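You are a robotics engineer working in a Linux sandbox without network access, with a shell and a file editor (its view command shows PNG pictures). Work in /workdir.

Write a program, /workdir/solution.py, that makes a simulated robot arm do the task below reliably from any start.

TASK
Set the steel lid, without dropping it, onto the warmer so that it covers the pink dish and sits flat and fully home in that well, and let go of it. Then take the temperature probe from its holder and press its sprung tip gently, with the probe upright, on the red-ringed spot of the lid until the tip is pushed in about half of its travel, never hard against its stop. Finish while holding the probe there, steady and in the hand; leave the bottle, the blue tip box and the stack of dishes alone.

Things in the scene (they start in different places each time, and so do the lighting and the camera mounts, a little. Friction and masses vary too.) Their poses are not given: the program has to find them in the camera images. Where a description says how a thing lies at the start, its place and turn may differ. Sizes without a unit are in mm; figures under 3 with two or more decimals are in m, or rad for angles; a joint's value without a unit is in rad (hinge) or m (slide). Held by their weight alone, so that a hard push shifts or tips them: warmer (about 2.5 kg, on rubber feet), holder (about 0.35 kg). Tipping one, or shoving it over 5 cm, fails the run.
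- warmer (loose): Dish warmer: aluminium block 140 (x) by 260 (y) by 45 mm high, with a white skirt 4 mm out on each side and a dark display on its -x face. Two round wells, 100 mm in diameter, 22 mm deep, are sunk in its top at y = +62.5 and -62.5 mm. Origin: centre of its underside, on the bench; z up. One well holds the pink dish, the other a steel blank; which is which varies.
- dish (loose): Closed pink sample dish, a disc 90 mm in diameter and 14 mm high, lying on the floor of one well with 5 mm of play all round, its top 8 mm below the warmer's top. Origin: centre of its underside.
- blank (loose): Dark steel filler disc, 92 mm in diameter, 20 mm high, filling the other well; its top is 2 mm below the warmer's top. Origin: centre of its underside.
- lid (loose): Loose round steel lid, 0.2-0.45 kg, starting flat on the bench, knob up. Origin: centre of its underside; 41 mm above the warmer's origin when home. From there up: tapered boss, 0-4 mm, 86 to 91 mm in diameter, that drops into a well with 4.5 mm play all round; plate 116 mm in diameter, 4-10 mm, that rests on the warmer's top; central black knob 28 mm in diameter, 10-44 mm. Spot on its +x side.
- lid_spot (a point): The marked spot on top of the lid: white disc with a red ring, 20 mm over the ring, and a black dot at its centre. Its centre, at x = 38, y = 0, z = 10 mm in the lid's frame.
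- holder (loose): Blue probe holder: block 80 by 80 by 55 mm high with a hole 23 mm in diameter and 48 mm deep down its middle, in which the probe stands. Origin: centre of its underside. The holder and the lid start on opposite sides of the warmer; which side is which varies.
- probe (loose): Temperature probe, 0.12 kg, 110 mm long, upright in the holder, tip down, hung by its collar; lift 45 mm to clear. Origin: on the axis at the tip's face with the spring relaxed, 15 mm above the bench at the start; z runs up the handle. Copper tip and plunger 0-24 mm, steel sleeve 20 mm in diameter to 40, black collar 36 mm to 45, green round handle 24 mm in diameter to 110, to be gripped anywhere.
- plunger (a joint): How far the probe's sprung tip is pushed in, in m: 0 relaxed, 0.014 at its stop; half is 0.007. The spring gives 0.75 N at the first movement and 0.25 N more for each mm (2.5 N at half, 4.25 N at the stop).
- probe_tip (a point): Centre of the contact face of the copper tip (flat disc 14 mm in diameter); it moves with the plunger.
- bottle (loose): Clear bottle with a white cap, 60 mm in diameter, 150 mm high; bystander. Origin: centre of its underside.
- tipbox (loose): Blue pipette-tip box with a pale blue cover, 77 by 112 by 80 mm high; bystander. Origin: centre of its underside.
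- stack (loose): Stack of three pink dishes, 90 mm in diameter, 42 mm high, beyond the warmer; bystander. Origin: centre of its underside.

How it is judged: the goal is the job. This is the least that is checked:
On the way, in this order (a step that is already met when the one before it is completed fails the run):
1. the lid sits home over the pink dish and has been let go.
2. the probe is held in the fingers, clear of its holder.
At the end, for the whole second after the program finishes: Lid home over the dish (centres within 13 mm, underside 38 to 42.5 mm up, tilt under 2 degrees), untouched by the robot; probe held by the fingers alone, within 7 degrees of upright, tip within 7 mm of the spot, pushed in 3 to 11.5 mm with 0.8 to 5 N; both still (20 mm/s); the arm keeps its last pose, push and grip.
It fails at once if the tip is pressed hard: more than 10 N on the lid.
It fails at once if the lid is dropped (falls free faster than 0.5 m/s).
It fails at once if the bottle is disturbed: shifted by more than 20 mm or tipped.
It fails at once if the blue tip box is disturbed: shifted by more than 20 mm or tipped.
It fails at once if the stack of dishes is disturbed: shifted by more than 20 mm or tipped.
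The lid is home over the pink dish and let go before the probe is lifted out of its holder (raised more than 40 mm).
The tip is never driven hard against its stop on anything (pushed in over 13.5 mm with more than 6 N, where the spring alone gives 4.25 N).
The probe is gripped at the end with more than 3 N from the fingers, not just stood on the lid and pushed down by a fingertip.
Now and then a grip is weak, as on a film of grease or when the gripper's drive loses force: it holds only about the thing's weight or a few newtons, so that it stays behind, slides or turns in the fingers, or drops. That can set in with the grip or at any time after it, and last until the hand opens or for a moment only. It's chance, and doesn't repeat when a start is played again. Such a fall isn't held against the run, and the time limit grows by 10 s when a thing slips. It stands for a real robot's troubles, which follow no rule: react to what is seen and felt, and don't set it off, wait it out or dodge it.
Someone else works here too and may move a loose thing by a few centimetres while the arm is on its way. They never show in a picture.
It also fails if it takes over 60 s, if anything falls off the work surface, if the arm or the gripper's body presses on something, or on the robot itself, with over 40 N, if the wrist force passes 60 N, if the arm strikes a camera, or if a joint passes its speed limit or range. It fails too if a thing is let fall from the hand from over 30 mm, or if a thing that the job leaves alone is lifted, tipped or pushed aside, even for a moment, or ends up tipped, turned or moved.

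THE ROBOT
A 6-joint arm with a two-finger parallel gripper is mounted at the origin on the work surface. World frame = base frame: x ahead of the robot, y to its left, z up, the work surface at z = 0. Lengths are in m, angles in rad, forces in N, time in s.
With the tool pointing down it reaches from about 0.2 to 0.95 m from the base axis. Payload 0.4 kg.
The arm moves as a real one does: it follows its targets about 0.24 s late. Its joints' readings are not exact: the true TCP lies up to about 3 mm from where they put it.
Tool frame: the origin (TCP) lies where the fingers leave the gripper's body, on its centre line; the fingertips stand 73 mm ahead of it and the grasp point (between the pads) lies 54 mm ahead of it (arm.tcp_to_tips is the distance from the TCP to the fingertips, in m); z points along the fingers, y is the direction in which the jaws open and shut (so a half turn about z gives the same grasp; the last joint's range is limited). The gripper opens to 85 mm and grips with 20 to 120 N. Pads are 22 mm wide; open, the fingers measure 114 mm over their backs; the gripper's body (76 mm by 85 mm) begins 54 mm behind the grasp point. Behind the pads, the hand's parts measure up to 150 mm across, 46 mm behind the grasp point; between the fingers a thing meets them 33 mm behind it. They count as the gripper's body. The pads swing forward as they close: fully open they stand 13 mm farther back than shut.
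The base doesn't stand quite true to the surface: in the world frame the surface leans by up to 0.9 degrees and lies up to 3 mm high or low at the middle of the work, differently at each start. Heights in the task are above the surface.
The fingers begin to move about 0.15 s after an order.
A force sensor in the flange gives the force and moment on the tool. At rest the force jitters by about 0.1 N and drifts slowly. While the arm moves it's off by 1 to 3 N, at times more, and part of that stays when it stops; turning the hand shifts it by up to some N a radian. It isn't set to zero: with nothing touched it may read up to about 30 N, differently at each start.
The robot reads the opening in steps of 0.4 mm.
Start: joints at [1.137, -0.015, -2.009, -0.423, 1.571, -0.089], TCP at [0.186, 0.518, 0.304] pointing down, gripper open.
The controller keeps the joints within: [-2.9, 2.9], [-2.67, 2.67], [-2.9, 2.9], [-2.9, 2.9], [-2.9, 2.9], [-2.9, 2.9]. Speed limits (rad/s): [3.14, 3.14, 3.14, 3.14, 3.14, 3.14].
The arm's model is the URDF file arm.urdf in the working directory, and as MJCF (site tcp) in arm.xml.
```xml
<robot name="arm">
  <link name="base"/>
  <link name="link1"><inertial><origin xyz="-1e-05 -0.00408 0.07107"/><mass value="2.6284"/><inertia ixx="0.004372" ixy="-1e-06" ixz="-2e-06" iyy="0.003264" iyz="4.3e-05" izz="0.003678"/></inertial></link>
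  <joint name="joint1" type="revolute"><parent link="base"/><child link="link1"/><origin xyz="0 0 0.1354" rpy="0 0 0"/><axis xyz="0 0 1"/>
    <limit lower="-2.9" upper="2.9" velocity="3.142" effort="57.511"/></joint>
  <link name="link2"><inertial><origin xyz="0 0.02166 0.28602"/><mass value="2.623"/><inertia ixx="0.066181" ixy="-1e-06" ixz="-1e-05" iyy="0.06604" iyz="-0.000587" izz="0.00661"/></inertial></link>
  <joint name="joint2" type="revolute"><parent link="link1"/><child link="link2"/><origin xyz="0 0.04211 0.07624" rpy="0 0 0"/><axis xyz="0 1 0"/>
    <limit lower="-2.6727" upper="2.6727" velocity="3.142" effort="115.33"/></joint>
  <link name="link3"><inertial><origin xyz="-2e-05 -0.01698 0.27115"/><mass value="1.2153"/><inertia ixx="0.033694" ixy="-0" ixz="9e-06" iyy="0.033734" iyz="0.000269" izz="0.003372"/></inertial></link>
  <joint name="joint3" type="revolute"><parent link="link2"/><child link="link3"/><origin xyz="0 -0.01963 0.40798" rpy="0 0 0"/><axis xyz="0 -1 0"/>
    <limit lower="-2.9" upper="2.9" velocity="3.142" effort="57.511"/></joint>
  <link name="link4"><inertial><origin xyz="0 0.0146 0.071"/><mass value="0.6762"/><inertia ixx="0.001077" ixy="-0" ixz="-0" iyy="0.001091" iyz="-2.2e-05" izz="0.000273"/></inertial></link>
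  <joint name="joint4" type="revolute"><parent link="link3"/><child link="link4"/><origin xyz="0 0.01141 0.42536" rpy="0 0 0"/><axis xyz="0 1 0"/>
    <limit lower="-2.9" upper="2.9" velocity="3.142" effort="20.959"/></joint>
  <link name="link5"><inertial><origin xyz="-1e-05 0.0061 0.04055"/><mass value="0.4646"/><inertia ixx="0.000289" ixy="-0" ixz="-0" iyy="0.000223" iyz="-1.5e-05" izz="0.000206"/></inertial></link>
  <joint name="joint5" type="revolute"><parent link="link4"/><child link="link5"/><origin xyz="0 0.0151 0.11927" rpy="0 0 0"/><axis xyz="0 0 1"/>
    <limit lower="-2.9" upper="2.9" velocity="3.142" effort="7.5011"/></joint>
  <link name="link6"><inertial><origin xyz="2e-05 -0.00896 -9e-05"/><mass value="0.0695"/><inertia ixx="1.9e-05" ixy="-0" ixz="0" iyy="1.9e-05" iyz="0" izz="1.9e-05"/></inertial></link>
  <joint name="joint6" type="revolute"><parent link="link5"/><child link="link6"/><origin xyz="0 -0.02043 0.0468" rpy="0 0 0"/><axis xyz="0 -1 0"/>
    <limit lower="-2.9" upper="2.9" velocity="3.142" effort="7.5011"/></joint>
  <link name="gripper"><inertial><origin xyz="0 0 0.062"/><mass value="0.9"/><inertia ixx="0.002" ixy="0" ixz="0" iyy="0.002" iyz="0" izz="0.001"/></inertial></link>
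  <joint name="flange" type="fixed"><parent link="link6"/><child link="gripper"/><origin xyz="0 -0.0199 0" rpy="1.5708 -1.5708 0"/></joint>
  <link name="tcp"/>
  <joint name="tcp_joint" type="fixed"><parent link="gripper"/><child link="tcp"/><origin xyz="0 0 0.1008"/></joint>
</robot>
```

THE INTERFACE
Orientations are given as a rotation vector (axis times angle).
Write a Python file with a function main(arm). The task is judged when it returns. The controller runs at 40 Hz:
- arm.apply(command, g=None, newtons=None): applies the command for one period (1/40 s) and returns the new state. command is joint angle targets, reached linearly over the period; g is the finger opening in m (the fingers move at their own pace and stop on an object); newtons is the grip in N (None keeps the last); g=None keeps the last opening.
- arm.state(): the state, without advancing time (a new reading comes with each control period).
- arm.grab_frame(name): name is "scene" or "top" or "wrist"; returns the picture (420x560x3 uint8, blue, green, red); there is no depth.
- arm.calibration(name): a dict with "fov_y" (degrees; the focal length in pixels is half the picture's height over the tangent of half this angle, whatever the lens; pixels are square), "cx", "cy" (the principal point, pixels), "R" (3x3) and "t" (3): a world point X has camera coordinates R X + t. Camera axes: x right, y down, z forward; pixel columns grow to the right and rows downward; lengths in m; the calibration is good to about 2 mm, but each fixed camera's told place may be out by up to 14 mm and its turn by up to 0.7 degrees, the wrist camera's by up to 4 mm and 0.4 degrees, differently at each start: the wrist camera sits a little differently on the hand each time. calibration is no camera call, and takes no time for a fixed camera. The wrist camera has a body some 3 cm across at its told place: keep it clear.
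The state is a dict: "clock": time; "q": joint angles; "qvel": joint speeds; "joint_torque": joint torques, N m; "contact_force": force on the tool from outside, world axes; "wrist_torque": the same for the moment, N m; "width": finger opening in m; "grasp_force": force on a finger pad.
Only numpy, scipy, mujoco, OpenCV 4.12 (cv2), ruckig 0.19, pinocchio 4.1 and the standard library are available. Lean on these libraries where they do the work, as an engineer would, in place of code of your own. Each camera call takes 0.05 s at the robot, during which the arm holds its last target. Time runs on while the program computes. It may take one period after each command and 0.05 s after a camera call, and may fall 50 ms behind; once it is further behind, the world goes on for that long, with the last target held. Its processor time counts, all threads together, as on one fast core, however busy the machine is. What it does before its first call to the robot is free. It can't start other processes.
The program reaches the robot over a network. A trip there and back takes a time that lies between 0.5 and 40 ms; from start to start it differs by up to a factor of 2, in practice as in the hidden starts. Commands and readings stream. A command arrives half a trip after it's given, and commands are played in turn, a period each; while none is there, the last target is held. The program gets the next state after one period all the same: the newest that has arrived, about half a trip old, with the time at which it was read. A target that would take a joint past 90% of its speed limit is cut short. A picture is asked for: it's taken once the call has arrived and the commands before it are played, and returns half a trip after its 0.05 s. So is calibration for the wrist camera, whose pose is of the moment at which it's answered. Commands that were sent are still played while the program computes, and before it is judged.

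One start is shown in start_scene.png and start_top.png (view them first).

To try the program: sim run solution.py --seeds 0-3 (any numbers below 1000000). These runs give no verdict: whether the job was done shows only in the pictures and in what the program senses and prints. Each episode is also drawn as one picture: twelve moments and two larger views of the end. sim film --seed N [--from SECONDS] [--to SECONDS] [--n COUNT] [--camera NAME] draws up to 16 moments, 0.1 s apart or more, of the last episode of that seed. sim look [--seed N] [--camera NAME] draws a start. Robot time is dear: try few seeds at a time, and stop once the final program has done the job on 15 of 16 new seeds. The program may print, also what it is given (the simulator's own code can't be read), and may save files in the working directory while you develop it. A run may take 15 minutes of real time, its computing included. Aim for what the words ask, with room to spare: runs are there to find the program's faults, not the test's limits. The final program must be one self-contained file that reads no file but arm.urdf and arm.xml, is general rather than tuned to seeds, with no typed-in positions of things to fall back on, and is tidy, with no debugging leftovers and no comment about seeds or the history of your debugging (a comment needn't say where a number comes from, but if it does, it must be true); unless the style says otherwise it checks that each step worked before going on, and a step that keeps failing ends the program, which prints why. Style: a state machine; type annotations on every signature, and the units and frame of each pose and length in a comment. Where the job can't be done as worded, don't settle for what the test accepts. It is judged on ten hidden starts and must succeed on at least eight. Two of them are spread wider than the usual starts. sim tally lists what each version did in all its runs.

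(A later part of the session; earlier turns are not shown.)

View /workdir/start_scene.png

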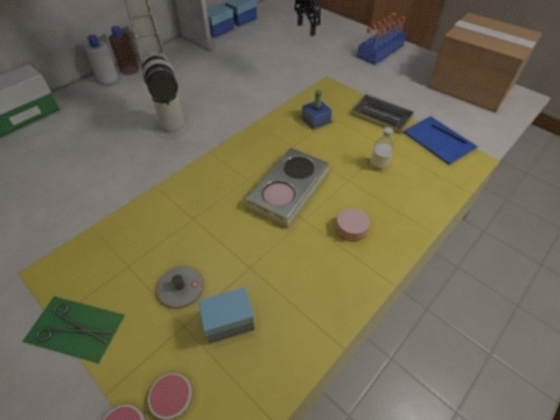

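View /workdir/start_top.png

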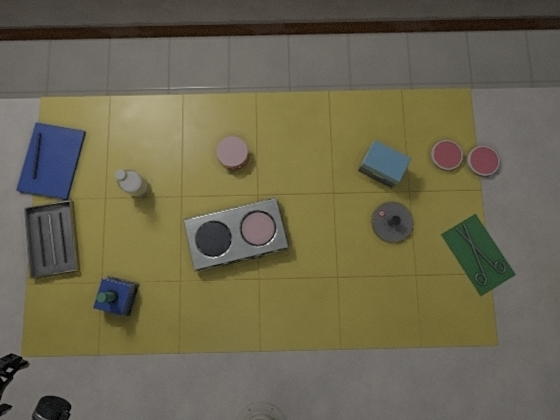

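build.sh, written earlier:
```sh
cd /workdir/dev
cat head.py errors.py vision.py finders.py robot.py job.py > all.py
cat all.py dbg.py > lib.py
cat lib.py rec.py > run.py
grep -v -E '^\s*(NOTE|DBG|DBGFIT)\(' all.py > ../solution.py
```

```bash
cd /workdir; python - <<'E'
def sub(p,*pairs):
    s=open(p).read()
    for a,b in pairs:
        assert a in s,(p,a); s=s.replace(a,b)
    open(p,'w').write(s)
s=open('dev/finders.py').read()
s=s[:s.index('def locate_holder')]+'''def locate_holder(view: View, near: Array, height_spread: float) -> Array | None:
    """Centre (world, m) of the holder's top, sought within about 7 cm of `near`.

    The height of `near` is taken to be good to `height_spread` m.
    """
    rough = seek_holder(Plan(view, near, (0.14, 0.14), 0.002))
    if rough is None:
        return None
    edge = square(HOLDER_HALF)

    def outline(values: Array) -> Array:
        return edge @ turn(values[3] * UP).T + values[:3]

    starts = [np.array([rough[0] + x, rough[1] + y, near[2], yaw]) for yaw in np.arange(0, 1.6, 0.1)
              for x in (-0.004, 0, 0.004) for y in (-0.004, 0, 0.004)]
    values, support = fit_outline(view, outline, likeliest(view, outline, starts, blueness)[0],
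                                  np.array([0.01, 0.01, height_spread, 0.1]), blueness)
    return values[:3] if support > 0.45 else None


def locate_probe(view: View, expected: Pose, pivot: float, freedom: Array) -> Pose | None:
    """World pose of the probe near `expected`, from the two ends of its green handle.

    `freedom` is how far it may have shifted along x, y and z of `expected` (m) and turned about
    its x and y (rad), about the point `pivot` m up its axis.
    """
    toward = expected.inverse().point(view.eye)
    side = np.arctan2(toward[1], toward[0])
    ends = np.concatenate([arc(HANDLE_RADIUS, side, 1.4, 24) + COLLAR_TOP * UP,
                           arc(HANDLE_RADIUS, side + np.pi, 1.4, 24) + HANDLE_SHOULDER * UP], axis=1)

    def pose(values: Array) -> Pose:
        lean = turn(np.r_[values[3:], 0.0])
        return expected @ Pose(pivot * UP + lean @ (values[:3] - pivot * UP), lean)

    def outline(values: Array) -> Array:
        return pose(values).point(ends)

    steps = np.array([0.003, 0.003, 0.003, 0.06, 0.06])
    spread = np.clip(freedom, 1e-5, steps)
    values, support = fit_outline(view, outline, np.zeros(5), spread, greenness, 5.0)
    if support < 0.8:
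        counts = (freedom / steps + 0.01).astype(int)
        starts = [steps * index for index in product(*(range(-n, n + 1) for n in counts))]
        start = likeliest(view, outline, starts, greenness)[0]
        other, other_support = fit_outline(view, outline, start, spread, greenness, 5.0)
        if other_support > support + 0.1:
            values, support = other, other_support
    return pose(values) if support > 0.5 else None


def locate_fallen_probe(view: View, near: Array, floor: float) -> Pose | None:
    """World pose of the probe within 35 cm of `near`, lying or standing at world z `floor` (m)."""
    plan = Plan(view, near, (0.35, 0.35), 0.0015)
    height = floor + LYING_HEIGHT
    seen = plan.at(height)
    green = cv2.morphologyEx((seen.green > 0.5).astype(np.uint8), cv2.MORPH_CLOSE, np.ones((5, 5)))
    count, labels, stats, _ = cv2.connectedComponentsWithStats(green)
    areas = stats[:, cv2.CC_STAT_AREA] * plan.cell ** 2
    blobs = [label for label in range(1, count) if 5e-4 < areas[label] < 4e-3]
    if not blobs:
        return None
    rows, columns = np.nonzero(labels == max(blobs, key=lambda label: areas[label]))
    points = np.c_[plan.x[rows, 0], plan.y[0, columns], np.full(len(rows), height)]
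    centre = points.mean(axis=0)
    _, extent, axes = np.linalg.svd(points - centre, full_matrices=False)
    if extent[0] < 1.6 * extent[1]:
        rise = (view.eye[2] - floor - PROBE_LENGTH) / (view.eye[2] - height)
        return Pose(np.r_[(view.eye + rise * (centre - view.eye))[:2], floor], np.eye(3))

    def tip_likeness(way: Array) -> float:
        """How much the black collar and the copper tip show beyond the handle's end that `way`."""
        reach = HANDLE_MIDDLE - np.array([[0.0425] * 5, [0.002, 0.006, 0.01, 0.014, 0.018]])
        across = np.array([np.linspace(-0.015, 0.015, 5), np.zeros(5)])
        collar, tip = view.sample(view.project(
            centre + reach[..., None] * way + across[..., None] * np.cross(UP, way)))
        return float(darkness(collar).mean() + redness(tip).mean())

    way = max((axes[0], -axes[0]), key=tip_likeness)
    return lying_probe(centre, float(np.arctan2(way[1], way[0])))


def lying_probe(middle: Array, yaw: float) -> Pose:
    """Pose of the lying probe with its handle's `middle` at a world point (m), tip toward `yaw`."""
    rot = turn(yaw * UP) @ turn(np.array([0.0, -np.pi / 2 - LYING_SLOPE, 0.0]))
    return Pose(middle - HANDLE_MIDDLE * rot[:, 2], rot)
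'''
open('dev/finders.py','w').write(s)
sub('dev/head.py',("BOTTLE_TOP,","""HANDLE_MIDDLE = (COLLAR_TOP + PROBE_LENGTH) / 2
LYING_HEIGHT = (COLLAR_RADIUS + HANDLE_RADIUS) / 2      # of the handle's middle, when it lies
LYING_SLOPE = (COLLAR_RADIUS - HANDLE_RADIUS) / (PROBE_LENGTH - COLLAR_TOP)     # rad, tip up
BOTTLE_TOP,"""),('from typing','from itertools import product\nfrom typing'))
sub('dev/finders.py',
('''    clear &= (plan.distance((well + blank) / 2) > 0.09) & (plan.distance(lid) > 0.08)
    bottle = needed(plan.best(score * clear * near_warmer(plan, well, blank), 0.15, BOTTLE_TOP),
                    "the bottle")
''','''    clear = (off_warmer(plan.x, plan.y, well, blank) > 0.02) & (plan.distance(lid) > 0.08)
    bottle = needed(plan.best(score * clear, 0.15, BOTTLE_TOP), "the bottle")
'''),
('''    clear = (plan.distance(well) > 0.085) & (plan.distance(blank) > 0.085)
''','''    clear = off_warmer(plan.x, plan.y, well, blank) > 0.03
'''),
('''def near_warmer(plan: Plan, well: Array, blank: Array) -> Array:
    """0 for cells over the warmer or within 2 cm of it, 1 for the others."""
    middle, along = (well + blank) / 2, (well - blank) / gap(well, blank)
    x, y = plan.x - middle[0], plan.y - middle[1]
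    return (abs(x * along[0] + y * along[1]) > 0.15) | (abs(y * along[0] - x * along[1]) > 0.09)
''','''def off_warmer(x: Array, y: Array, well: Array, blank: Array) -> Array:
    """How far (m) the world places `x`, `y` lie outside the warmer; negative if over it."""
    middle, along = (well + blank) / 2, (well - blank) / gap(well, blank)
    x, y = x - middle[0], y - middle[1]
    return np.maximum(abs(y * along[0] - x * along[1]) - WARMER_HALF[0],
                      abs(x * along[0] + y * along[1]) - WARMER_HALF[1])
'''))
sub('dev/head.py',('WARMER_TOP, WELL_RADIUS, WELL_PITCH = 0.045, 0.050, 0.125','WARMER_TOP, WARMER_HALF = 0.045, (0.070, 0.130)\nWELL_RADIUS, WELL_PITCH = 0.050, 0.125'))
sub('dev/robot.py',
('''class Robot:''','''def split_yaw(rot: Array) -> tuple[float, Array]:
    """A tool's turn as the yaw of its jaws (rad, as in `pointing_down`) and what is left."""
    yaw = float(np.arctan2(rot[0, 1], -rot[1, 1]))
    return yaw, turn(-yaw * UP) @ rot


class Robot:'''),
('''        """Move the target straight to `goal` (m/s, m/s^2). False if `stop` cut the move short."""
        start = self.target
        spin = Rotation.from_matrix(goal.rot @ start.rot.T).as_rotvec()
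        length = max(np.linalg.norm(goal.p - start.p), 0.3 * np.linalg.norm(spin), 1e-5)
''','''        """Move the target straight to `goal` (m/s, m/s^2). False if `stop` cut the move short.

        The yaw never goes round the back, where the last joint's range ends.
        """
        start = self.target
        (yaw, tilt), (goal_yaw, goal_tilt) = split_yaw(start.rot), split_yaw(goal.rot)
        spin = Rotation.from_matrix(goal_tilt @ tilt.T).as_rotvec()
        swing = 0.3 * (abs(goal_yaw - yaw) + np.linalg.norm(spin))          # 0.3 m to the radian
        length = max(np.linalg.norm(goal.p - start.p), swing, 1e-5)
'''),
('''            self.command(Pose(start.p + share * (goal.p - start.p), turn(share * spin) @ start.rot))
''','''            rot = turn((yaw + share * (goal_yaw - yaw)) * UP) @ turn(share * spin) @ tilt
            self.command(Pose(start.p + share * (goal.p - start.p), rot))
'''),
('''    def grips(self, width: float) -> bool:
        """Whether the fingers press firmly on something about `width` m across."""
        return abs(self.state["width"] - width) < 0.005 and self.state["grasp_force"] > GRIP / 4
''','''    def grips(self, width: float) -> bool:
        """Whether the fingers press firmly on something about `width` m across."""
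        return abs(self.state["width"] - width) < 0.005 and self.state["grasp_force"] > 0.6 * GRIP

    def empty(self) -> bool:
        """Whether the fingers have shut on nothing."""
        return bool(self.state["width"] < 0.016)
'''))
E
cat > dev/job.py <<'E'


# ---------------------------------------------------------------------------- the job

KNOB_GRIP = 0.034               # m up the lid's axis at which the grasp point is put
HANDLE_GRIP = 0.085             # m up the probe's axis at which the grasp point is put
LID_CARRY = WARMER_TOP + 0.030  # world z (m) of the carried lid: clear even if it slides down
STAND_OFF = 0.052               # m short of the well, where the camera sees past the lid into it
SLANT = np.pi / 4               # rad between the hand and a probe picked up lying
PRESS_DEPTH = 0.007             # m: half of the plunger's travel
PRELOAD, STIFFNESS = 0.75, 250.0        # the plunger's spring: N, N/m
MAX_TRIES = 4                   # failures of one state that end the job

# How the probe can have moved (see `locate_probe`).
STANDING = np.array([0.006, 0.006, 0.0, 0.02, 0.02])
IN_FINGERS = np.array([0.0, 0.002, 0.042, 0.02, 0.24])
IN_SLANTED_FINGERS = np.array([0.0, 0.004, 0.024, 0.04, 0.0])       # its pitch cannot be seen


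class State(Enum):
    SURVEY = auto()
    FIND_LID = auto()
    GRASP_LID = auto()
    CARRY_LID = auto()
    SEAT_LID = auto()
    CHECK_LID = auto()
    FIND_PROBE = auto()
    GRASP_PROBE = auto()
    AIM_PROBE = auto()
    PRESS = auto()
    REGRIP_PROBE = auto()
    FIND_FALLEN_PROBE = auto()
    SHIFT_FALLEN_PROBE = auto()
    RAISE_FALLEN_PROBE = auto()
    DONE = auto()


class Job:
    """The state machine: each state is the method of its name, which returns the next state."""

    layout: Layout
    lid: Pose               # world
    lid_in_hand: Array      # the lid's origin in the tool frame, m
    probe: Pose             # world, as last seen out of the hand
    probe_in_hand: Pose     # tool frame
    spot: Array             # world, m

    def __init__(self, robot: Robot) -> None:
        self.robot = robot
        self.yaw = 0.0          # rad from world x to the camera's side of the hand
        self.slanted = False    # whether the probe is held at SLANT

    def run(self) -> None:
        state, failures = State.SURVEY, Counter()
        while state is not State.DONE:
            print(f"{self.robot.state['clock']:5.1f} s  {state.name}")
            try:
                state = getattr(self, state.name.lower())()
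            except Retry as trouble:
                print(f"         {trouble}")
                failures[state] += 1
                if failures[state] >= MAX_TRIES:
                    raise Abort(f"{state.name} failed {MAX_TRIES} times: {trouble}") from trouble
                state = trouble.again or state

    def survey(self) -> State:
        self.robot.tick(OPENING)
        self.layout = survey(self.robot.overview())
        NOTE(self.layout)
        return State.FIND_LID

    # -- room to move

    def posts(self, probe_in_holder: bool) -> Array:
        """The tall things on the bench, as posts (see `crowding`), the bottle first."""
        layout = self.layout
        posts = [np.r_[layout.bottle, BOTTLE_RADIUS], np.r_[layout.tipbox, np.hypot(*TIPBOX_HALF)],
                 np.r_[layout.holder, HOLDER_HALF]]
        if probe_in_holder:
            posts.append(np.r_[layout.holder[:2], PROBE_REST + PROBE_LENGTH, COLLAR_RADIUS])
        return np.array(posts)

    def crowded(self, tool: Pose, posts: Array) -> float:
        """How far (m) the hand at `tool` reaches into the margin of `posts`."""
        balls = np.vstack([HAND, np.r_[self.robot.mount.p, CAMERA_RADIUS]])
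        return crowding(np.c_[tool.point(balls[:, :3]), balls[:, 3]], posts)

    def choose_yaw(self, poses: Callable[[float], list[Pose]], posts: Array) -> None:
        """Take the yaw nearest world x at which the hand has room in all of `poses(yaw)`."""
        def cost(yaw: float) -> float:
            return max(self.crowded(pose, posts) for pose in poses(yaw)) + 0.012 * abs(yaw)

        self.yaw = float(min(np.linspace(-1.8, 1.8, 19), key=cost))

    def down_at(self, point: Array, height: float, back: float = 0.0) -> Pose:
        """Tool pose at world z `height`, `back` m behind `point` as the camera faces (all m)."""
        return pointing_down(np.r_[point[:2], height] - back * heading(self.yaw), self.yaw)

    def travel(self, goal: Pose) -> None:
        """Take the hand to `goal`, first drawing it back and up if it is low."""
        robot = self.robot
        rise = TRAVEL_HEIGHT - robot.target.p[2]
        if rise > 0.02:
            if robot.target.rot[2, 2] > -0.99:
                robot.move(robot.target.shifted(-0.04 * robot.target.rot[:, 2]))
            robot.move(Pose(np.r_[robot.target.p[:2], TRAVEL_HEIGHT], robot.target.rot))
        robot.move(goal)

    # -- the lid

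    def knob_grasp(self, lid: Pose, yaw: float) -> Pose:
        """Tool pose that grips the knob of `lid`, along its axis."""
        return lid @ pointing_down((KNOB_GRIP + GRASP_DEPTH) * UP, yaw)

    def lid_at(self, origin: Array, yaw: float, back: float = 0.0) -> Pose:
        """Tool pose that holds the lid's origin `back` m behind the world point `origin`."""
        tool = pointing_down(origin - back * heading(yaw), yaw)
        return tool.shifted(-tool.rot @ self.lid_in_hand)

    def see_lid(self, view: View, within: float) -> None:
        """Update the lid's pose; a lean too small to tell from noise is taken as none."""
        lid = needed(locate_lid(view, self.layout.lid, within), "the lid", State.FIND_LID)
        NOTE('lid',lid.p*1e3,lid.rot[:2,2])
        self.lid = lid if lid.rot[2, 2] < np.cos(0.05) else Pose(lid.p, np.eye(3))
        self.layout.lid = lid.p

    def lid_slip(self, view: View, tool: Pose) -> float:
        """Measure the lid in the hand again: how far (m) it has slid down."""
        expected = tool.point(self.lid_in_hand)
        origin = None if self.robot.empty() else locate_held_lid(view, expected)
        NOTE('held lid',None if origin is None else (origin-expected)*1e3, self.robot.state['grasp_force'],self.robot.state['width'])
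        if origin is None:
            self.set_lid_down()
            raise Retry("the lid is not in the hand as it should be", State.FIND_LID)
        self.lid_in_hand = tool.inverse().point(origin)
        return float(expected[2] - origin[2])

    def set_lid_down(self) -> None:
        """Lower the lid, if it is still held, onto whatever is below, and open the hand."""
        robot, layout = self.robot, self.layout
        origin = robot.pose.point(self.lid_in_hand)
        if not robot.empty():
            on_warmer = off_warmer(origin[0], origin[1], layout.well, layout.blank) < LID_RADIUS - 0.01
            self.feel_down(origin[2] - (WARMER_TOP if on_warmer else 0.0), 3.0)
        robot.fingers(OPENING)
        layout.lid = np.r_[origin[:2], WARMER_TOP / 2]

    def feel_down(self, drop: float, push: float) -> bool:
        """Go down to a contact of `push` N, expected after `drop` m; false if there is none."""
        robot = self.robot
        floor = robot.target.shifted(-drop * UP)
        return ((drop > 0.012 and robot.touch(floor.shifted(0.01 * UP), 0.07, push))
                or robot.touch(floor.shifted(-0.05 * UP), 0.02, push))

    def find_lid(self) -> State:
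        level = Pose(self.layout.lid, np.eye(3))
        self.choose_yaw(lambda yaw: [self.knob_grasp(level, yaw)], self.posts(True))
        self.travel(self.down_at(level.p, TRAVEL_HEIGHT, 0.035))
        self.see_lid(self.robot.look()[0], 0.13)
        return State.GRASP_LID

    def grasp_lid(self) -> State:
        robot = self.robot
        aimed = self.lid.p
        self.choose_yaw(lambda yaw: [self.knob_grasp(self.lid, yaw)], self.posts(True))
        robot.move(self.knob_grasp(self.lid, self.yaw).shifted(0.055 * self.lid.rot[:, 2]))
        self.see_lid(robot.look()[0], 0.06)
        if gap(aimed, self.lid.p) > 0.006:
            raise Retry("the lid has moved")
        grasp = self.knob_grasp(self.lid, self.yaw)
        if robot.touch(grasp, 0.12, 8.0):
            raise Retry("the fingers met something on the way to the knob", State.FIND_LID)
        robot.fingers(0.0)
        if not robot.grips(2 * KNOB_RADIUS):
            robot.fingers(OPENING)
            raise Retry("no firm grip on the knob", State.FIND_LID)
        self.lid_in_hand = grasp.inverse().point(self.lid.p)
        lift = max(LID_CARRY - self.lid.p[2], 0.03)
        if robot.move(grasp.shifted(lift * UP), 0.25, 1.0, robot.empty):
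            robot.move(self.lid_at(self.lid.p + lift * UP, self.yaw), 0.25, 1.0)
        if self.lid_slip(*robot.look()) > 0.006 or not robot.grips(2 * KNOB_RADIUS):
            self.set_lid_down()
            raise Retry("the lid slips in the fingers", State.FIND_LID)
        return State.CARRY_LID

    def carry_lid(self) -> State:
        robot, layout = self.robot, self.layout
        over, posts = np.r_[layout.well[:2], LID_CARRY], self.posts(True)
        self.choose_yaw(lambda yaw: [self.lid_at(over, yaw, back) for back in (0, STAND_OFF)], posts)
        start = robot.target.point(self.lid_in_hand)
        for point in detour(start, over - STAND_OFF * heading(self.yaw), LID_RADIUS, posts):
            if not robot.move(self.lid_at(point, self.yaw), 0.4, 1.0, robot.empty):
                break
        view, tool = robot.look()
        self.lid_slip(view, tool)
        rough = seek_dish(Plan(view, layout.well, (0.12, 0.12), 0.0015))
        if rough is None:
            layout.well = layout.well - 0.03 * heading(self.yaw)
            raise Retry("cannot see the dish past the lid")
        well = locate_rim(view, rough, 0.3)
        NOTE('well',layout.well*1e3,rough*1e3,None if well is None else well*1e3)
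        layout.blank = layout.blank + (rough - layout.well) * (1, 1, 0)
        layout.well = rough if well is None else well
        if well is None or (well - tool.p) @ heading(self.yaw) < STAND_OFF - 0.02:
            raise Retry("too little of the well is in view")
        blank = locate_blank(view, layout.blank)
        if blank is not None:
            layout.blank = blank
        NOTE('blank',layout.blank*1e3,gap(layout.blank,well))
        return State.SEAT_LID

    def warmer_moved(self, view: View) -> bool:
        """Whether the warmer has moved, going by the blank; if so the layout follows it."""
        blank = locate_blank(view, self.layout.blank)
        NOTE('blank',None if blank is None else blank*1e3)
        if blank is None or gap(blank, self.layout.blank) < 0.006:
            return False
        self.layout.well = self.layout.well + (blank - self.layout.blank) * (1, 1, 0)
        self.layout.blank = blank
        return True

    def seat_lid(self) -> State:
        robot = self.robot
        home = self.layout.well + (LID_HOME - WARMER_TOP) * UP
        robot.move(self.lid_at(home + 0.022 * UP, self.yaw), 0.2, 0.8)
        if self.warmer_moved(robot.look()[0]):
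            raise Retry("the warmer has moved", State.CARRY_LID)
        if not robot.empty() and not robot.touch(self.lid_at(home + 0.007 * UP, self.yaw), 0.05, 4.5):
            robot.touch(self.lid_at(home - 0.009 * UP, self.yaw), 0.012, 4.5)
        self.layout.lid = robot.pose.point(self.lid_in_hand)
        NOTE('touch',(self.layout.lid-home)*1e3,robot.state['grasp_force'])
        robot.fingers(OPENING)
        return State.CHECK_LID

    def check_lid(self) -> State:
        layout = self.layout
        self.travel(self.down_at(layout.well, TRAVEL_HEIGHT, 0.025))
        view, _ = self.robot.look()
        felt_height = layout.lid[2]
        self.warmer_moved(view)
        self.see_lid(view, 0.08)
        NOTE('off',(self.lid.p-layout.well)*1e3,felt_height)
        if gap(self.lid.p, layout.well) > 0.0055 or self.lid.rot[2, 2] < 1.0:
            raise Retry("the lid is not home in the well", State.GRASP_LID)
        seen_height = (self.lid.p[2] + layout.blank[2] + LID_HOME - WARMER_TOP) / 2
        height = felt_height if abs(felt_height - seen_height) < 0.003 else seen_height
        top = np.r_[self.lid.p[:2], height + LID_TOP]
        self.spot = needed(locate_spot(view, top, SPOT_OFFSET + 0.006), "the spot")
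        NOTE('spot',self.spot*1e3,gap(self.spot,self.lid.p),seen_height)
        return State.FIND_PROBE

    # -- the probe

    def handle_grasp(self, probe: Pose, yaw: float) -> Pose:
        """Tool pose that grips the handle of the upright `probe` from above."""
        return pointing_down(probe.point(HANDLE_GRIP * UP) + GRASP_DEPTH * UP, yaw)

    def tip_at(self, tip: Array, yaw: float) -> Pose:
        """Tool pose that holds the probe upright with its relaxed tip at a world point (m)."""
        rot = pointing_down(tip, yaw).rot
        axis = rot @ self.probe_in_hand.rot[:, 2]
        if axis[2] < np.cos(0.04):
            rot = Rotation.align_vectors([UP], [axis])[0].as_matrix() @ rot
        return Pose(tip - rot @ self.probe_in_hand.p, rot)

    def see_probe(self, view: View, height_spread: float) -> None:
        """Update the poses of the holder and of the probe that stands in it."""
        holder = needed(locate_holder(view, self.layout.holder, height_spread), "the holder",
                        State.FIND_PROBE)
        self.layout.holder = holder
        hung = Pose(holder + (PROBE_REST - HOLDER_TOP) * UP, turn(self.yaw * UP))
        self.probe = needed(locate_probe(view, hung, HANDLE_GRIP, STANDING),
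                            "the probe in its holder", State.FIND_FALLEN_PROBE)
        NOTE('holder',holder*1e3,(self.probe.p-hung.p)*1e3,self.probe.rot[:2,2])

    def take_hold(self, freedom: Array) -> bool:
        """Shut the fingers on the probe and measure it there; false if it is not firmly held."""
        self.robot.fingers(0.0)
        view, tool = self.robot.look()
        probe = locate_probe(view, self.probe, HANDLE_GRIP, freedom)
        if probe is None or not self.robot.grips(2 * HANDLE_RADIUS):
            return False
        self.probe_in_hand = tool.inverse() @ probe
        NOTE('hold',self.probe_in_hand.p*1e3,self.probe_in_hand.rot[:2,2],(probe.p-self.probe.p)*1e3)
        return True

    def probe_slip(self, view: View, tool: Pose) -> float:
        """Measure the probe in the hand again: how far (m) it has slipped."""
        expected = tool @ self.probe_in_hand
        if self.robot.empty():
            self.probe = expected
            raise Retry("the probe has fallen", State.FIND_FALLEN_PROBE)
        pivot = expected.inverse().point(tool.point(GRASP_DEPTH * UP))[2]
        freedom = IN_SLANTED_FINGERS if self.slanted else IN_FINGERS
        probe = needed(locate_probe(view, expected, pivot, freedom), "the probe in the hand")
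        NOTE('slip',(probe.p-expected.p)*1e3,probe.rot[:2,2],self.robot.state['grasp_force'],self.robot.state['width'])
        self.probe_in_hand = tool.inverse() @ probe
        moved = expected.inverse().point(probe.p)
        return float(max(abs(moved[2]), abs(moved[0]) / 2))

    def find_probe(self) -> State:
        """Look from straight above, where the holder's size in the picture gives its height."""
        self.probe = Pose(self.layout.holder + (PROBE_REST - HOLDER_TOP) * UP, np.eye(3))
        self.choose_yaw(lambda yaw: [self.handle_grasp(self.probe, yaw)], self.posts(False))
        self.travel(self.down_at(self.probe.p, TRAVEL_HEIGHT, 0.062))
        self.see_probe(self.robot.look()[0], 0.006)
        return State.GRASP_PROBE

    def grasp_probe(self) -> State:
        robot = self.robot
        aimed = self.probe.p
        robot.move(self.handle_grasp(self.probe, self.yaw).shifted(0.06 * UP))
        self.see_probe(robot.look()[0], 1e-5)
        if gap(aimed, self.probe.p) > 0.006:
            raise Retry("the holder has moved")
        grasp = self.handle_grasp(self.probe, self.yaw)
        if robot.touch(grasp, 0.12, 8.0):
            raise Retry("the fingers met something on the way to the handle", State.FIND_PROBE)
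        self.slanted = False
        if self.take_hold(STANDING):
            robot.move(grasp.shifted(0.03 * UP), 0.2, 1.0)      # the tip is still in the hole
            if self.probe_slip(*robot.look()) < 0.003 and robot.grips(2 * HANDLE_RADIUS):
                return State.AIM_PROBE
            robot.touch(grasp, 0.05, 3.0)
        robot.fingers(OPENING)
        raise Retry("no firm grip on the probe", State.FIND_PROBE)

    def aim_probe(self) -> State:
        robot = self.robot
        clear = self.spot[2] + KNOB_TOP - LID_TOP + 0.01        # world z (m) of a tip over the knob
        start = robot.target.point(self.probe_in_hand.p)
        start[2] = max(start[2], clear)
        end = np.r_[self.spot[:2], clear]
        robot.move(self.tip_at(start, self.yaw), 0.3, 1.2)
        if self.slanted:
            self.yaw = self.slanted_press_yaw()
            robot.move(self.tip_at(start, self.yaw), 0.5, 1.2)
            path = [np.r_[self.spot[:2], start[2]], end]
        else:
            self.choose_yaw(lambda yaw: [self.tip_at(self.spot, yaw)], self.posts(False))
            path = detour(start, end - 0.01 * heading(self.yaw), 0.04, self.posts(False)[:1])
        for point in path:
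            if not robot.move(self.tip_at(point, self.yaw), 0.4, 1.2, robot.empty):
                break
        view, tool = robot.look()
        self.probe_slip(view, tool)
        spot = locate_spot(view, self.spot, 0.06)
        if spot is None:
            self.spot = self.spot - 0.025 * heading(self.yaw)
            raise Retry("cannot see the spot past the probe")
        NOTE('spot',spot*1e3)
        moved, self.spot = gap(spot, self.spot), spot
        if moved > 0.01:
            raise Retry("the spot has moved")
        return State.PRESS

    def press(self) -> State:
        """Push the tip in by what is both seen (tip below the lid's top) and felt (the spring)."""
        robot = self.robot
        hover = self.spot + (0.008 if self.slanted else 0.005) * UP
        robot.move(self.tip_at(hover, self.yaw), 0.15, 0.8)
        view, tool = robot.look()
        if self.probe_slip(view, tool) > 0.003:
            raise Retry("the probe slips in the fingers", State.REGRIP_PROBE)
        self.spot = needed(locate_spot(view, self.spot, 0.006), "the spot under the tip",
                           State.AIM_PROBE)
        NOTE('spot',self.spot*1e3)
        robot.wait(0.25)
        free = robot.force(10)[2]
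        robot.touch(self.tip_at(self.spot - PRESS_DEPTH * UP, self.yaw), 0.011, 3.5)
        robot.wait(0.25)
        push = robot.force(12)[2] - free
        view, tool = robot.look()
        if self.probe_slip(view, tool) > 0.003 or not robot.grips(2 * HANDLE_RADIUS):
            raise Retry("the probe slips in the fingers", State.REGRIP_PROBE)
        seen = self.spot[2] - tool.point(self.probe_in_hand.p)[2]
        felt = (push - PRELOAD) / STIFFNESS
        NOTE('depth',seen*1e3,felt*1e3)
        depth = seen + (0.6 if self.slanted else 0.35) * (felt - seen)
        if abs(felt - seen) > 0.004:
            self.spot = self.spot + (depth - seen) * UP
            raise Retry(f"the tip looks {seen * 1e3:.1f} mm in, but feels {felt * 1e3:.1f} mm in")
        robot.move(robot.target.shifted((depth - PRESS_DEPTH) * UP), 0.01, 0.5)
        robot.wait(0.3)
        if not robot.grips(2 * HANDLE_RADIUS):
            raise Retry("the grip has gone weak", State.REGRIP_PROBE)
        return State.DONE

    # -- a probe that slips or falls

    def regrip_probe(self) -> State:
        """Stand the probe on the spot, where its spring bears its weight, and grip it afresh."""
        robot = self.robot
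        robot.move(self.tip_at(self.spot - 0.002 * UP, self.yaw), 0.03, 0.5)
        view, tool = robot.look()
        self.probe_slip(view, tool)
        standing = tool @ self.probe_in_hand
        self.probe = Pose(np.r_[standing.p[:2], self.spot[2] - 0.002], turn(self.yaw * UP))
        robot.fingers(2 * HANDLE_RADIUS + 0.008)
        grasp_point = tool.point(GRASP_DEPTH * UP)
        robot.move(robot.target.shifted((self.probe.p[2] + HANDLE_GRIP - grasp_point[2]) * UP), 0.1)
        robot.settle()
        if not self.take_hold(IN_SLANTED_FINGERS if self.slanted else STANDING):
            raise Retry("no firm grip on the probe")
        return State.PRESS

    def floor_under(self, point: Array) -> float:
        """World z (m) of the surface below a world point: the lid, the warmer or the bench."""
        layout = self.layout
        if gap(point, layout.well) < LID_RADIUS:
            return float(self.spot[2])
        bench = float(self.spot[2]) - LID_TOP - LID_HOME
        return bench + WARMER_TOP * bool(off_warmer(point[0], point[1], layout.well, layout.blank) < 0)

    def find_fallen_probe(self) -> State:
        """Look about where the probe was lost, then from straight above until it lies still."""
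        robot = self.robot
        robot.fingers(OPENING)
        self.yaw = 0.0
        middle = self.probe.point(HANDLE_MIDDLE * UP)
        for _ in range(MAX_TRIES):
            self.travel(self.down_at(middle, TRAVEL_HEIGHT + 0.04, 0.06))
            view, _ = robot.look()
            floor = self.floor_under(middle)
            self.probe = (locate_fallen_probe(view, middle, floor)
                          or needed(locate_fallen_probe(robot.overview(), middle, floor), "the probe"))
            before, middle = middle, self.probe.point(HANDLE_MIDDLE * UP)
            NOTE('fallen',middle*1e3,self.probe.rot[:,2])
            if gap(before, middle) < 0.012 and self.floor_under(middle) == floor:
                break
        if self.probe.rot[2, 2] < 0.5:
            raisable = self.slanted_crowding(self.probe) < 0.012
            return State.RAISE_FALLEN_PROBE if raisable else State.SHIFT_FALLEN_PROBE
        if gap(middle, self.layout.holder) < 0.012:
            return State.FIND_PROBE
        self.probe, self.slanted = self.probe.shifted(-0.002 * UP), False
        grasp = self.handle_grasp(self.probe, self.yaw)
        robot.move(grasp.shifted(0.06 * UP))
        if robot.touch(grasp, 0.08, 4.0) or not self.take_hold(STANDING):
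            raise Retry("no firm grip on the standing probe")
        return State.AIM_PROBE

    @staticmethod
    def tip_yaw(probe: Pose) -> float:
        """Yaw (rad, world) toward which the lying probe's tip points."""
        return float(np.arctan2(-probe.rot[1, 2], -probe.rot[0, 2]))

    def lying_grasp(self, probe: Pose, yaw: float, lean: float) -> Pose:
        """Tool pose on the lying probe's handle, the fingers leaning `lean` rad toward `yaw`."""
        rot = pointing_down(probe.p, yaw).rot @ turn(np.array([0.0, lean, 0.0]))
        return Pose(probe.point(HANDLE_GRIP * UP) - GRASP_DEPTH * rot[:, 2], rot)

    def slanted_crowding(self, probe: Pose) -> float:
        """How badly (m) a slanted grasp of the lying probe would be hemmed in."""
        layout, yaw = self.layout, self.tip_yaw(probe)
        sideways = abs(abs(yaw - np.arctan2(probe.p[1], probe.p[0])) - np.pi / 2) < 0.45
        if not sideways or abs(yaw) > 2.4:      # any other slant brings the wrist down to the bench
            return np.inf
        warmer = [np.r_[centre[:2], WARMER_TOP, 0.085] for centre in (layout.well, layout.blank)]
        return self.crowded(self.lying_grasp(probe, yaw, np.pi / 2 - SLANT),
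                            np.vstack([self.posts(False), warmer]))

    def reach_round(self, grasp: Pose, clearance: float) -> None:
        """Put the fingers round the lying handle, just off the surface that it lies on.

        `clearance` is how far (m) above `grasp` the fingers should meet that surface.
        """
        robot = self.robot
        robot.tick(0.046)
        robot.move(grasp.shifted(0.15 * UP))
        robot.move(grasp.shifted((clearance + 0.045) * UP), 0.3)
        robot.settle()
        if not self.feel_down(0.045, 4.0):
            raise Retry("the fingers found no surface", State.FIND_FALLEN_PROBE)
        NOTE('floor',(robot.pose.p-grasp.p)*1e3)
        robot.move(robot.target.shifted(0.004 * UP), 0.05)
        robot.settle()

    def shift_fallen_probe(self) -> State:
        """Take the lying probe from above and lay it where there is room for a slanted grasp."""
        robot = self.robot
        toward = self.tip_yaw(self.probe)
        self.yaw = toward if abs(toward) < np.pi / 2 else toward - np.copysign(np.pi, toward)
        self.reach_round(self.lying_grasp(self.probe, self.yaw, 0.0), 0.002)
        robot.fingers(0.0)
        if not robot.grips(2 * HANDLE_RADIUS):
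            raise Retry("no firm grip on the fallen probe", State.FIND_FALLEN_PROBE)
        reversed_in_hand = self.yaw != toward
        height = self.floor_under(np.zeros(3)) + LYING_HEIGHT
        places = [lying_probe(reach * heading(bearing) + height * UP, bearing + side * np.pi / 2)
                  for reach in (0.28, 0.33, 0.38) for bearing in np.linspace(-0.6, 0.6, 7)
                  for side in (-1, 1)]

        def hand_yaw(place: Pose) -> float:
            toward_tip = self.tip_yaw(place)
            return toward_tip - np.copysign(np.pi, toward_tip) if reversed_in_hand else toward_tip

        place = min(places, key=lambda place: 20 * self.slanted_crowding(place)
                    + gap(place.p, self.probe.p) + 0.1 * abs(hand_yaw(place) - self.yaw))
        self.yaw = hand_yaw(place)
        release = self.lying_grasp(place, self.yaw, 0.0)
        robot.move(Pose(np.r_[robot.target.p[:2], TRAVEL_HEIGHT], robot.target.rot), 0.3, 1.2)
        if robot.move(Pose(np.r_[release.p[:2], TRAVEL_HEIGHT], release.rot), stop=robot.empty):
            robot.move(release.shifted(0.04 * UP), 0.3, 1.2)
            robot.settle()
            self.feel_down(0.034, 3.0)
        self.probe = place.shifted((robot.target.p - release.p) * (1, 1, 0))
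        return State.FIND_FALLEN_PROBE

    def raise_fallen_probe(self) -> State:
        """Grip the lying probe at a slant, so that the hand can hold it upright."""
        robot = self.robot
        self.yaw, self.slanted = self.tip_yaw(self.probe), True
        grasp = self.lying_grasp(self.probe, self.yaw, np.pi / 2 - SLANT)
        self.reach_round(grasp, 0.005)
        self.probe = self.probe.shifted((robot.pose.p[2] - grasp.p[2] - 0.009) * UP)
        if not self.take_hold(IN_SLANTED_FINGERS):
            raise Retry("no firm grip on the fallen probe", State.FIND_FALLEN_PROBE)
        robot.move(robot.target.shifted(0.15 * UP), 0.3, 1.2)
        return State.AIM_PROBE

    def slanted_press_yaw(self) -> float:
        """Yaw (rad) of the slanted hand that has room and sees the spot past the knob."""
        to_knob = (self.lid.p - self.spot) / SPOT_OFFSET

        def cost(yaw: float) -> float:
            hidden = heading(yaw) @ to_knob > 0.6
            return (self.crowded(self.tip_at(self.spot, yaw), self.posts(False))
                    + 0.02 * hidden + 0.002 * abs(yaw - self.yaw))

        return float(min((side * yaw for side in (-1, 1) for yaw in np.linspace(0.8, 1.8, 6)), key=cost))


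def main(arm: Any) -> None:
    cv2.setNumThreads(1)
    try:
        Job(Robot(arm)).run()
        print("Done: the lid is home and the probe is pressed on its spot.")
    except Abort as reason:
        print(f"Stopped: {reason}")
E
python - <<'E'
s=open('/workdir/dev/robot.py').read()
s=s.replace('''def crowding(balls: Array, posts: Array) -> Array:
    """How far (m) world `balls` (..., n, 4) reach''','''def crowding(balls: Array, posts: Array) -> float:
    """How far (m) world `balls` (centre, radius) reach''').replace("balls = balls[..., None, :]","balls = balls[:, None]").replace("return np.maximum(MARGIN - room, 0.0).max(axis=(-1, -2))","return float(max(MARGIN - room.min(), 0.0))")
open('/workdir/dev/robot.py','w').write(s)
E
cat > dev/drop.py <<'E'

# development only: open the fingers for a moment at a chosen time in a chosen state
_tick=Robot.tick; _D=dict(t=None,n=0,done=False)
def _wrap(name):
    f=getattr(Job,name)
    def g(self):
        if _D['t'] is None: _D['t']=self.robot.state['clock']+DROP_AFTER
        return f(self)
    setattr(Job,name,g)
_wrap(DROP_STATE)
def tick(self,opening=None):
    if _D['t'] is not None and not _D['done'] and self.state['clock']>_D['t']:
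        _D['n']+=1
        if _D['n']==1: opening=self.state['width']+.006; print('FORCED DROP',self.state['clock'])
        if _D['n']==7: opening=0.0; _D['done']=True
    _tick(self,opening)
Robot.tick=tick
E
cat > dev/mk.sh <<'E'
cd /workdir; sh dev/build.sh; (cat dev/lib.py; echo "DROP_STATE='$1'; DROP_AFTER=$2"; cat dev/drop.py dev/rec.py) > dev/rundrop.py
E
sh dev/build.sh; sim run dev/run.py --seeds 100-103 > dev/out.txt; cut -c1-190 dev/out.txt
```

```text
seed 100: ran (35.42 s, 0.11 s of it while the program computed)
  peaks (forces smoothed over 0.04 s; joint_speed as a share of its limit): {'wrist_N': 6.8, 'joint_speed': 0.43}
  printed:
      0.0 s  SURVEY
                Layout(lid=array([ 0.614, -0.296,  0.   ]), well=array([0.478, 0.16 , 0.045]), blank=array([0.45 , 0.04 , 0.045]), holder=array([0.506, 0.32 , 0.055]), bottle=array([ 0.71 , 
      0.0 s  FIND_LID
                lid [ 616.808 -272.918   -2.546] [ 0.008 -0.003] 0.45 f0.98 f0.44
      2.9 s  GRASP_LID
                lid [ 615.788 -273.543   -2.093] [0.015 0.002] 0.45 f0.94 f0.14
                held lid [ 0.153 -0.637 -0.522] 69.16792273521423 0.02628 f0.80
      7.0 s  CARRY_LID
                held lid [-0.065  0.115  0.39 ] 69.10087466239929 0.02628 f0.70
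                well [478. 160.  45.] [479.5 181.   45. ] [481.606 181.395  47.189] 0.33 f0.62
                blank [453.631  60.489  46.437] 0.12410047714472501 0.56 f0.75
      9.2 s  SEAT_LID
                blank [454.197  60.309  46.532] 0.35 f0.61
                touch [ 1.079  0.39  -3.507] 69.82133388519287 
     12.9 s  CHECK_LID
                blank [453.381  60.724  46.325] 0.7 f1.00
                lid [482.473 182.699  41.801] [0.004 0.001] 0.46 f0.22 f0.62 f0.38 f0.36 f0.48
                off [ 0.866  1.304 -5.387] 0.03968163071215636 
                spot [518.035 167.934  49.682] 0.038505655795593056 0.042119054099027727 0.8 f1.00
     14.6 s  FIND_PROBE
                holder [506.227 343.785  50.867] [-3.242  1.32   0.061] [ 0.036 -0.031] 0.8 f0.71 f0.83
     15.8 s  GRASP_PROBE
             cannot see the probe in its holder
     17.0 s  FIND_FALLEN_PROBE
                fallen [505.899 341.697  76.182] [0. 0. 1.] 0.57 f0.62 f0.50 f0.52
     18.8 s  FIND_PROBE
                holder [505.387 341.865  49.136] [-2.504 -2.337  0.067] [0.035 0.024] 0.85 f0.86 f0.77 f0.77
     19.8 s  GRASP_PROBE
                holder [504.588 343.64   49.136] [-1.238 -1.739 -0.007] [-0.    -0.003] 0.57 f0.61 f0.58 f0.56
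                hold [ -1.066   1.398 139.426] [-0.017  0.   ] [-0.421 -1.83  -0.023] f0.65 f0.65
                slip [ 1.642  0.737 -0.092] [-0.035 -0.005] 68.50782036781311 0.022680000000000002 f0.81
     23.6 s  AIM_PROBE
                slip [-0.514  0.223 -0.111] [-0.03  -0.011] 68.57953548431396 0.022680000000000002 f0.79 f0.79
                spot [517.648 167.97   49.682] 0.67 f1.00
     25.6 s  PRESS
                slip [0.412 0.32  0.036] [-0.035 -0.013] 68.58494281768799 0.022680000000000002 f0.73 f0.73
             cannot see the spot under the tip
     26.6 s  AIM_PROBE
                slip [-0.025 -0.32  -0.079] [-0.035 -0.01 ] 68.47147822380066 0.022680000000000002 0.18 f0.75 f0.75
                spot [517.639 167.891  49.682] 0.65 f1.00
     27.9 s  PRESS
                slip [-0.019 -0.07   0.172] [-0.034 -0.008] 68.47166419029236 0.022680000000000002 f0.65 f0.65
                spot [517.733 167.717  49.682] 0.21 f0.59
                slip [ 0.066 -0.176  0.054] [-0.036 -0.005] 68.4766960144043 0.022680000000000002 f0.71 f0.71
                depth 6.542485339376978 0.7300309904116808 
             the tip looks 6.5 mm in, but feels 0.7 mm in
     30.9 s  PRESS
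                slip [-0.009  0.452 -0.13 ] [-0.034 -0.012] 68.49884390830994 0.022680000000000002 f0.79 f0.79
             cannot see the spot under the tip
     31.7 s  AIM_PROBE
                slip [-0.087 -0.085 -0.203] [-0.034 -0.013] 68.49906206130981 0.022680000000000002 0.19 f0.79 f0.79
                spot [517.073 167.811  47.647] 0.65 f1.00
     33.0 s  PRESS
                slip [ 0.22  -0.133  0.216] [-0.037 -0.01 ] 68.49903702735901 0.022680000000000002 f0.67 f0.67
             cannot see the spot under the tip
    Stopped: PRESS failed 4 times: cannot see the spot under the tip
    LOG 2241
seed 101: ran (31.45 s, 0.07 s of it while the program computed)
  peaks (forces smoothed over 0.04 s; joint_speed as a share of its limit): {'wrist_N': 6.68, 'joint_speed': 0.37}
  printed:
      0.0 s  SURVEY
                Layout(lid=array([0.462, 0.184, 0.   ]), well=array([ 0.67 , -0.036,  0.045]), blank=array([ 0.674, -0.16 ,  0.045]), holder=array([ 0.398, -0.42 ,  0.055]), bottle=array([ 0
      0.0 s  FIND_LID
                lid [459.697 190.84   -6.246] [ 0.004 -0.001] 0.61 f1.00 f0.31
      2.0 s  GRASP_LID
                lid [459.919 189.959  -5.937] [0.005 0.002] 0.78 f0.95 f0.17
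                held lid [ 0.354 -0.811 -0.071] 68.9309012889862 0.02628 f0.81
      6.1 s  CARRY_LID
                held lid [-0.379  0.037 -0.348] 69.06628489494324 0.02628 f0.67 f0.67 f0.62 f0.42
                well [670. -36.  45.] [670. -33.  45.] [668.953 -32.457  47.776] 0.44 f0.64
                blank [ 675.486 -157.109   46.468] 0.12482339012281712 0.53 f0.54
      7.8 s  SEAT_LID
                blank [ 675.258 -158.063   45.809] 0.59 f0.58
                touch [ 1.261  0.02  -3.582] 69.75406408309937 
     11.5 s  CHECK_LID
                blank [ 675.27  -156.987   46.772] 0.99 f0.92
                lid [670.704 -31.825  38.069] [-0.005 -0.001] 0.63 f0.25 f0.92
                off [ 1.751  0.632 -9.707] 0.04019420608150602 
                spot [707.697 -22.173  50.194] 0.038232031638519605 0.04026883791585107 0.93 f1.00
     13.1 s  FIND_PROBE
                holder [ 398.21  -416.409   46.36 ] [-0.725 -0.579 -0.006] [-0.007  0.003] 0.93 f0.75 f0.75 f0.75
     15.0 s  GRASP_PROBE
                holder [ 395.851 -416.71    46.36 ] [ 0.603 -2.136 -0.043] [-0.045  0.009] 0.75 f0.62 f1.00
                hold [  4.03    1.731 139.296] [-0.086  0.002] [ 0.394 -1.317 -0.046] f0.56 f0.98
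                slip [0.388 0.313 0.09 ] [-0.09  -0.007] 68.53740692138672 0.022680000000000002 f1.00
     18.7 s  AIM_PROBE
                slip [-0.059 -0.215 -0.198] [0.    0.005] 68.5438585281372 0.022680000000000002 f0.88
                spot [706.772 -22.758  50.194] 0.86 f1.00
     21.5 s  PRESS
                slip [-0.057 -0.114  0.178] [0.    0.001] 68.54725956916809 0.022680000000000002 f0.77 f0.77
                spot [706.567 -23.038  50.194] 0.25 f0.72
                slip [ 0.058  0.221 -0.085] [-0.001 -0.002] 68.55299949645996 0.022680000000000002 f0.81
                depth 6.725858187924767 1.9259551526419667 
             the tip looks 6.7 mm in, but feels 1.9 mm in
     24.5 s  PRESS
                slip [-0.27  -0.227 -0.078] [0.004 0.004] 68.5530960559845 0.022680000000000002 f0.77 f0.77
             cannot see the spot under the tip
     25.4 s  AIM_PROBE
                slip [0.309 0.235 0.063] [-0.003 -0.003] 68.54525327682495 0.022680000000000002 0.17 f0.83
                spot [706.168 -22.846  48.514] 0.87 f1.00
     26.6 s  PRESS
                slip [0.024 0.028 0.13 ] [0. 0.] 68.54228138923645 0.022680000000000002 f0.71 f0.71
                spot [705.752 -23.04   48.514] 0.22 f0.72
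                slip [-0.171  0.173 -0.098] [ 0.001 -0.002] 68.54954481124878 0.022680000000000002 f0.83
                depth 6.7394048754322515 5.416051311431973 
    Done: the lid is home and the probe is pressed on its spot.
    LOG 2232
seed 102: ran (33.6 s, 0.06 s of it while the program computed)
  peaks (forces smoothed over 0.04 s; joint_speed as a share of its limit): {'wrist_N': 11.56, 'joint_speed': 0.45}; upsets: ['lid was moved 26 mm at 2.0 s']
  printed:
      0.0 s  SURVEY
                Layout(lid=array([ 0.562, -0.28 ,  0.   ]), well=array([0.498, 0.096, 0.045]), blank=array([ 0.486, -0.032,  0.045]), holder=array([0.478, 0.356, 0.055]), bottle=array([0.71 
      0.0 s  FIND_LID
                lid [ 524.475 -275.762   -9.472] [ 0.008 -0.001] 0.56 f0.92 f0.20
      3.1 s  GRASP_LID
                lid [ 524.172 -275.931   -9.47 ] [ 0.009 -0.   ] 0.49 f0.94 f0.06
                held lid [-0.282 -0.34  -1.975] 68.96021604537964 0.02628 f0.78
      7.2 s  CARRY_LID
                held lid [0.722 0.758 1.09 ] 69.00809526443481 0.02628 f0.72
                well [498.  96.  45.] [486.  87.  45.] [487.253  87.631  44.238] 0.38 f0.50
                blank [476.543 -35.989  41.752] 0.12408350813243228 0.48 f0.53
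      9.2 s  SEAT_LID
                blank [475.573 -37.588  38.903] 0.34 f0.57
                touch [ 1.153  0.227 -4.49 ] 70.27306537889672 
     12.9 s  CHECK_LID
                blank [475.53  -36.864  39.356] 0.94 f0.94
                lid [487.982  88.034  33.485] [ 0.002 -0.004] 0.6 f0.31 f0.77
                off [  0.73    0.403 -10.753] 0.03574746057162159 
                spot [505.437 121.945  45.747] 0.038139690123677183 0.035618228075381224 0.91 f1.00
     14.5 s  FIND_PROBE
                holder [470.358 349.132  51.87 ] [-1.717 -1.302  0.02 ] [0.018 0.002] 0.9 f0.82 f0.92
     16.1 s  GRASP_PROBE
                holder [469.061 348.232  51.87 ] [-1.892 -0.499  0.02 ] [ 0.026 -0.001] 0.77 f0.64 f0.90
                hold [ -1.177  -0.703 139.456] [0.011 0.01 ] [ 1.741  0.602 -0.025] f0.88
                slip [ -1.113  -1.015 -28.87 ] [0.018 0.002] 2.75246724486351 0.02376 f0.04 f0.92
             no firm grip on the probe
     21.3 s  FIND_PROBE
                holder [469.625 348.941  49.872] [-3.367 -4.757  0.173] [0.039 0.031] 0.92 f0.95 f0.65 f0.75
     23.0 s  GRASP_PROBE
                holder [469.067 347.553  49.872] [-1.476  0.589  0.013] [ 0.011 -0.009] 0.78 f0.57 f0.90
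                hold [ -0.966  -0.256 139.497] [-0.002  0.01 ] [ 0.844 -0.641 -0.013] f0.94
                slip [-0.21  -0.262  0.011] [ 0.001 -0.007] 68.49589705467224 0.022680000000000002 f0.92
     26.8 s  AIM_PROBE
                slip [ 0.019  0.054 -0.107] [-0.    -0.005] 68.55380773544312 0.022680000000000002 f0.94
                spot [505.264 121.524  45.747] 0.93 f1.00
     28.8 s  PRESS
                slip [-0.049 -0.122  0.046] [ 0.    -0.004] 68.53623032569885 0.022680000000000002 f0.98
                spot [505.237 121.268  45.747] 0.29 f0.62
                slip [-0.078 -0.194  0.014] [ 0.    -0.002] 68.54887247085571 0.022680000000000002 f0.94
                depth 6.6394111871343195 5.270217550448619 
    Done: the lid is home and the probe is pressed on its spot.
    LOG 1617
seed 103: ran (30.64 s, 0.11 s of it while the program computed)
  peaks (forces smoothed over 0.04 s; joint_speed as a share of its limit): {'wrist_N': 7.87, 'joint_speed': 0.5}; upsets: ['lid was moved 18 mm at 1.8 s']
  printed:
      0.0 s  SURVEY
                Layout(lid=array([ 0.45 , -0.196,  0.   ]), well=array([0.558, 0.076, 0.045]), blank=array([ 0.578, -0.044,  0.045]), holder=array([0.378, 0.276, 0.055]), bottle=array([ 0.64
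      0.0 s  FIND_LID
                lid [ 449.949 -239.307   -5.518] [0.003 0.004] 0.4 f0.97 f0.22
      2.6 s  GRASP_LID
                lid [ 449.331 -240.176   -5.805] [0.007 0.002] 0.26 f0.94 f0.08
                held lid [ 0.376 -2.487  0.035] 68.94705533981323 0.02628 f0.95
      6.7 s  CARRY_LID
                held lid [-0.194 -0.142  0.085] 68.99956226348877 0.02628 f0.67 f0.72
                well [558.  76.  45.] [553.5  58.   45. ] [555.657  57.373  44.659] 0.39 f0.54
                blank [578.44  -64.897  43.913] 0.12437415059186603 0.2 f0.49
      8.4 s  SEAT_LID
                blank [578.81  -65.687  43.066] 0.34 f0.60
                touch [ 1.211  0.199 -3.389] 69.98675465583801 
     12.1 s  CHECK_LID
                blank [578.302 -64.686  43.346] 0.71 f0.93
                lid [556.742  58.556  38.178] [ 0.008 -0.001] 0.24 f0.22 f0.83
                off [ 1.084  1.184 -6.482] 0.03727050637035602 
                spot [538.299  92.07   47.271] 0.03825312042074749 0.03904530420554667 0.54 f1.00
     13.7 s  FIND_PROBE
                holder [374.796 254.765  52.433] [ 0.606  1.281 -0.004] [0.001 0.003] 0.85 f0.88 f0.58 f0.58
     15.2 s  GRASP_PROBE
                holder [374.925 254.754  52.433] [-1.188  1.035  0.009] [ 0.023 -0.005] 0.68 f0.68 f0.58 f0.60
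                hold [ -1.872   2.145 139.387] [0.027 0.001] [-0.136 -1.061 -0.004] f0.88
                slip [-0.165 -1.066  0.057] [0.03  0.009] 68.45890760421753 0.022680000000000002 f1.00
     19.0 s  AIM_PROBE
                slip [-0.521  0.048 -0.063] [0.035 0.01 ] 68.55983018875122 0.022680000000000002 f0.83
                spot [538.472  91.721  47.271] 0.76 f1.00
     21.0 s  PRESS
                slip [ 0.039  0.128 -0.006] [0.034 0.008] 68.56013774871826 0.022680000000000002 f0.96
             cannot see the spot under the tip
     22.2 s  AIM_PROBE
                slip [ 0.215  0.341 -0.012] [0.031 0.004] 68.54983448982239 0.022680000000000002 0.14 f0.81
                spot [538.298  91.697  47.271] 0.74 f1.00
     23.5 s  PRESS
                slip [-0.188 -0.442 -0.006] [0.034 0.009] 68.54865431785583 0.022680000000000002 f0.90
             cannot see the spot under the tip
     24.6 s  AIM_PROBE
                slip [ 0.141  0.022 -0.025] [0.032 0.009] 68.54288578033447 0.022680000000000002 0.18 f0.81
                spot [538.33   91.729  47.271] 0.75 f1.00
     25.8 s  PRESS
                slip [-0.218 -0.274  0.041] [0.035 0.012] 68.54335069656372 0.022680000000000002 f0.90
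             cannot see the spot under the tip
     26.9 s  AIM_PROBE
                slip [ 0.245  0.398 -0.016] [0.032 0.009] 68.543461561203 0.022680000000000002 0.17 f0.85
                spot [538.295  91.739  47.271] 0.75 f1.00
     28.2 s  PRESS
                slip [-0.278 -0.224  0.028] [0.035 0.01 ] 68.5429036617279 0.022680000000000002 f0.94
             cannot see the spot under the tip
    Stopped: PRESS failed 4 times: cannot see the spot under the tip
    LOG 4450
seed 100 drawn, picture: /workdir/pics/film_9_100.png
seed 101 drawn, picture: /workdir/pics/film_9_101.png
seed 102 drawn, picture: /workdir/pics/film_9_102.png
seed 103 drawn, picture: /workdir/pics/film_9_103.png
4 run
```

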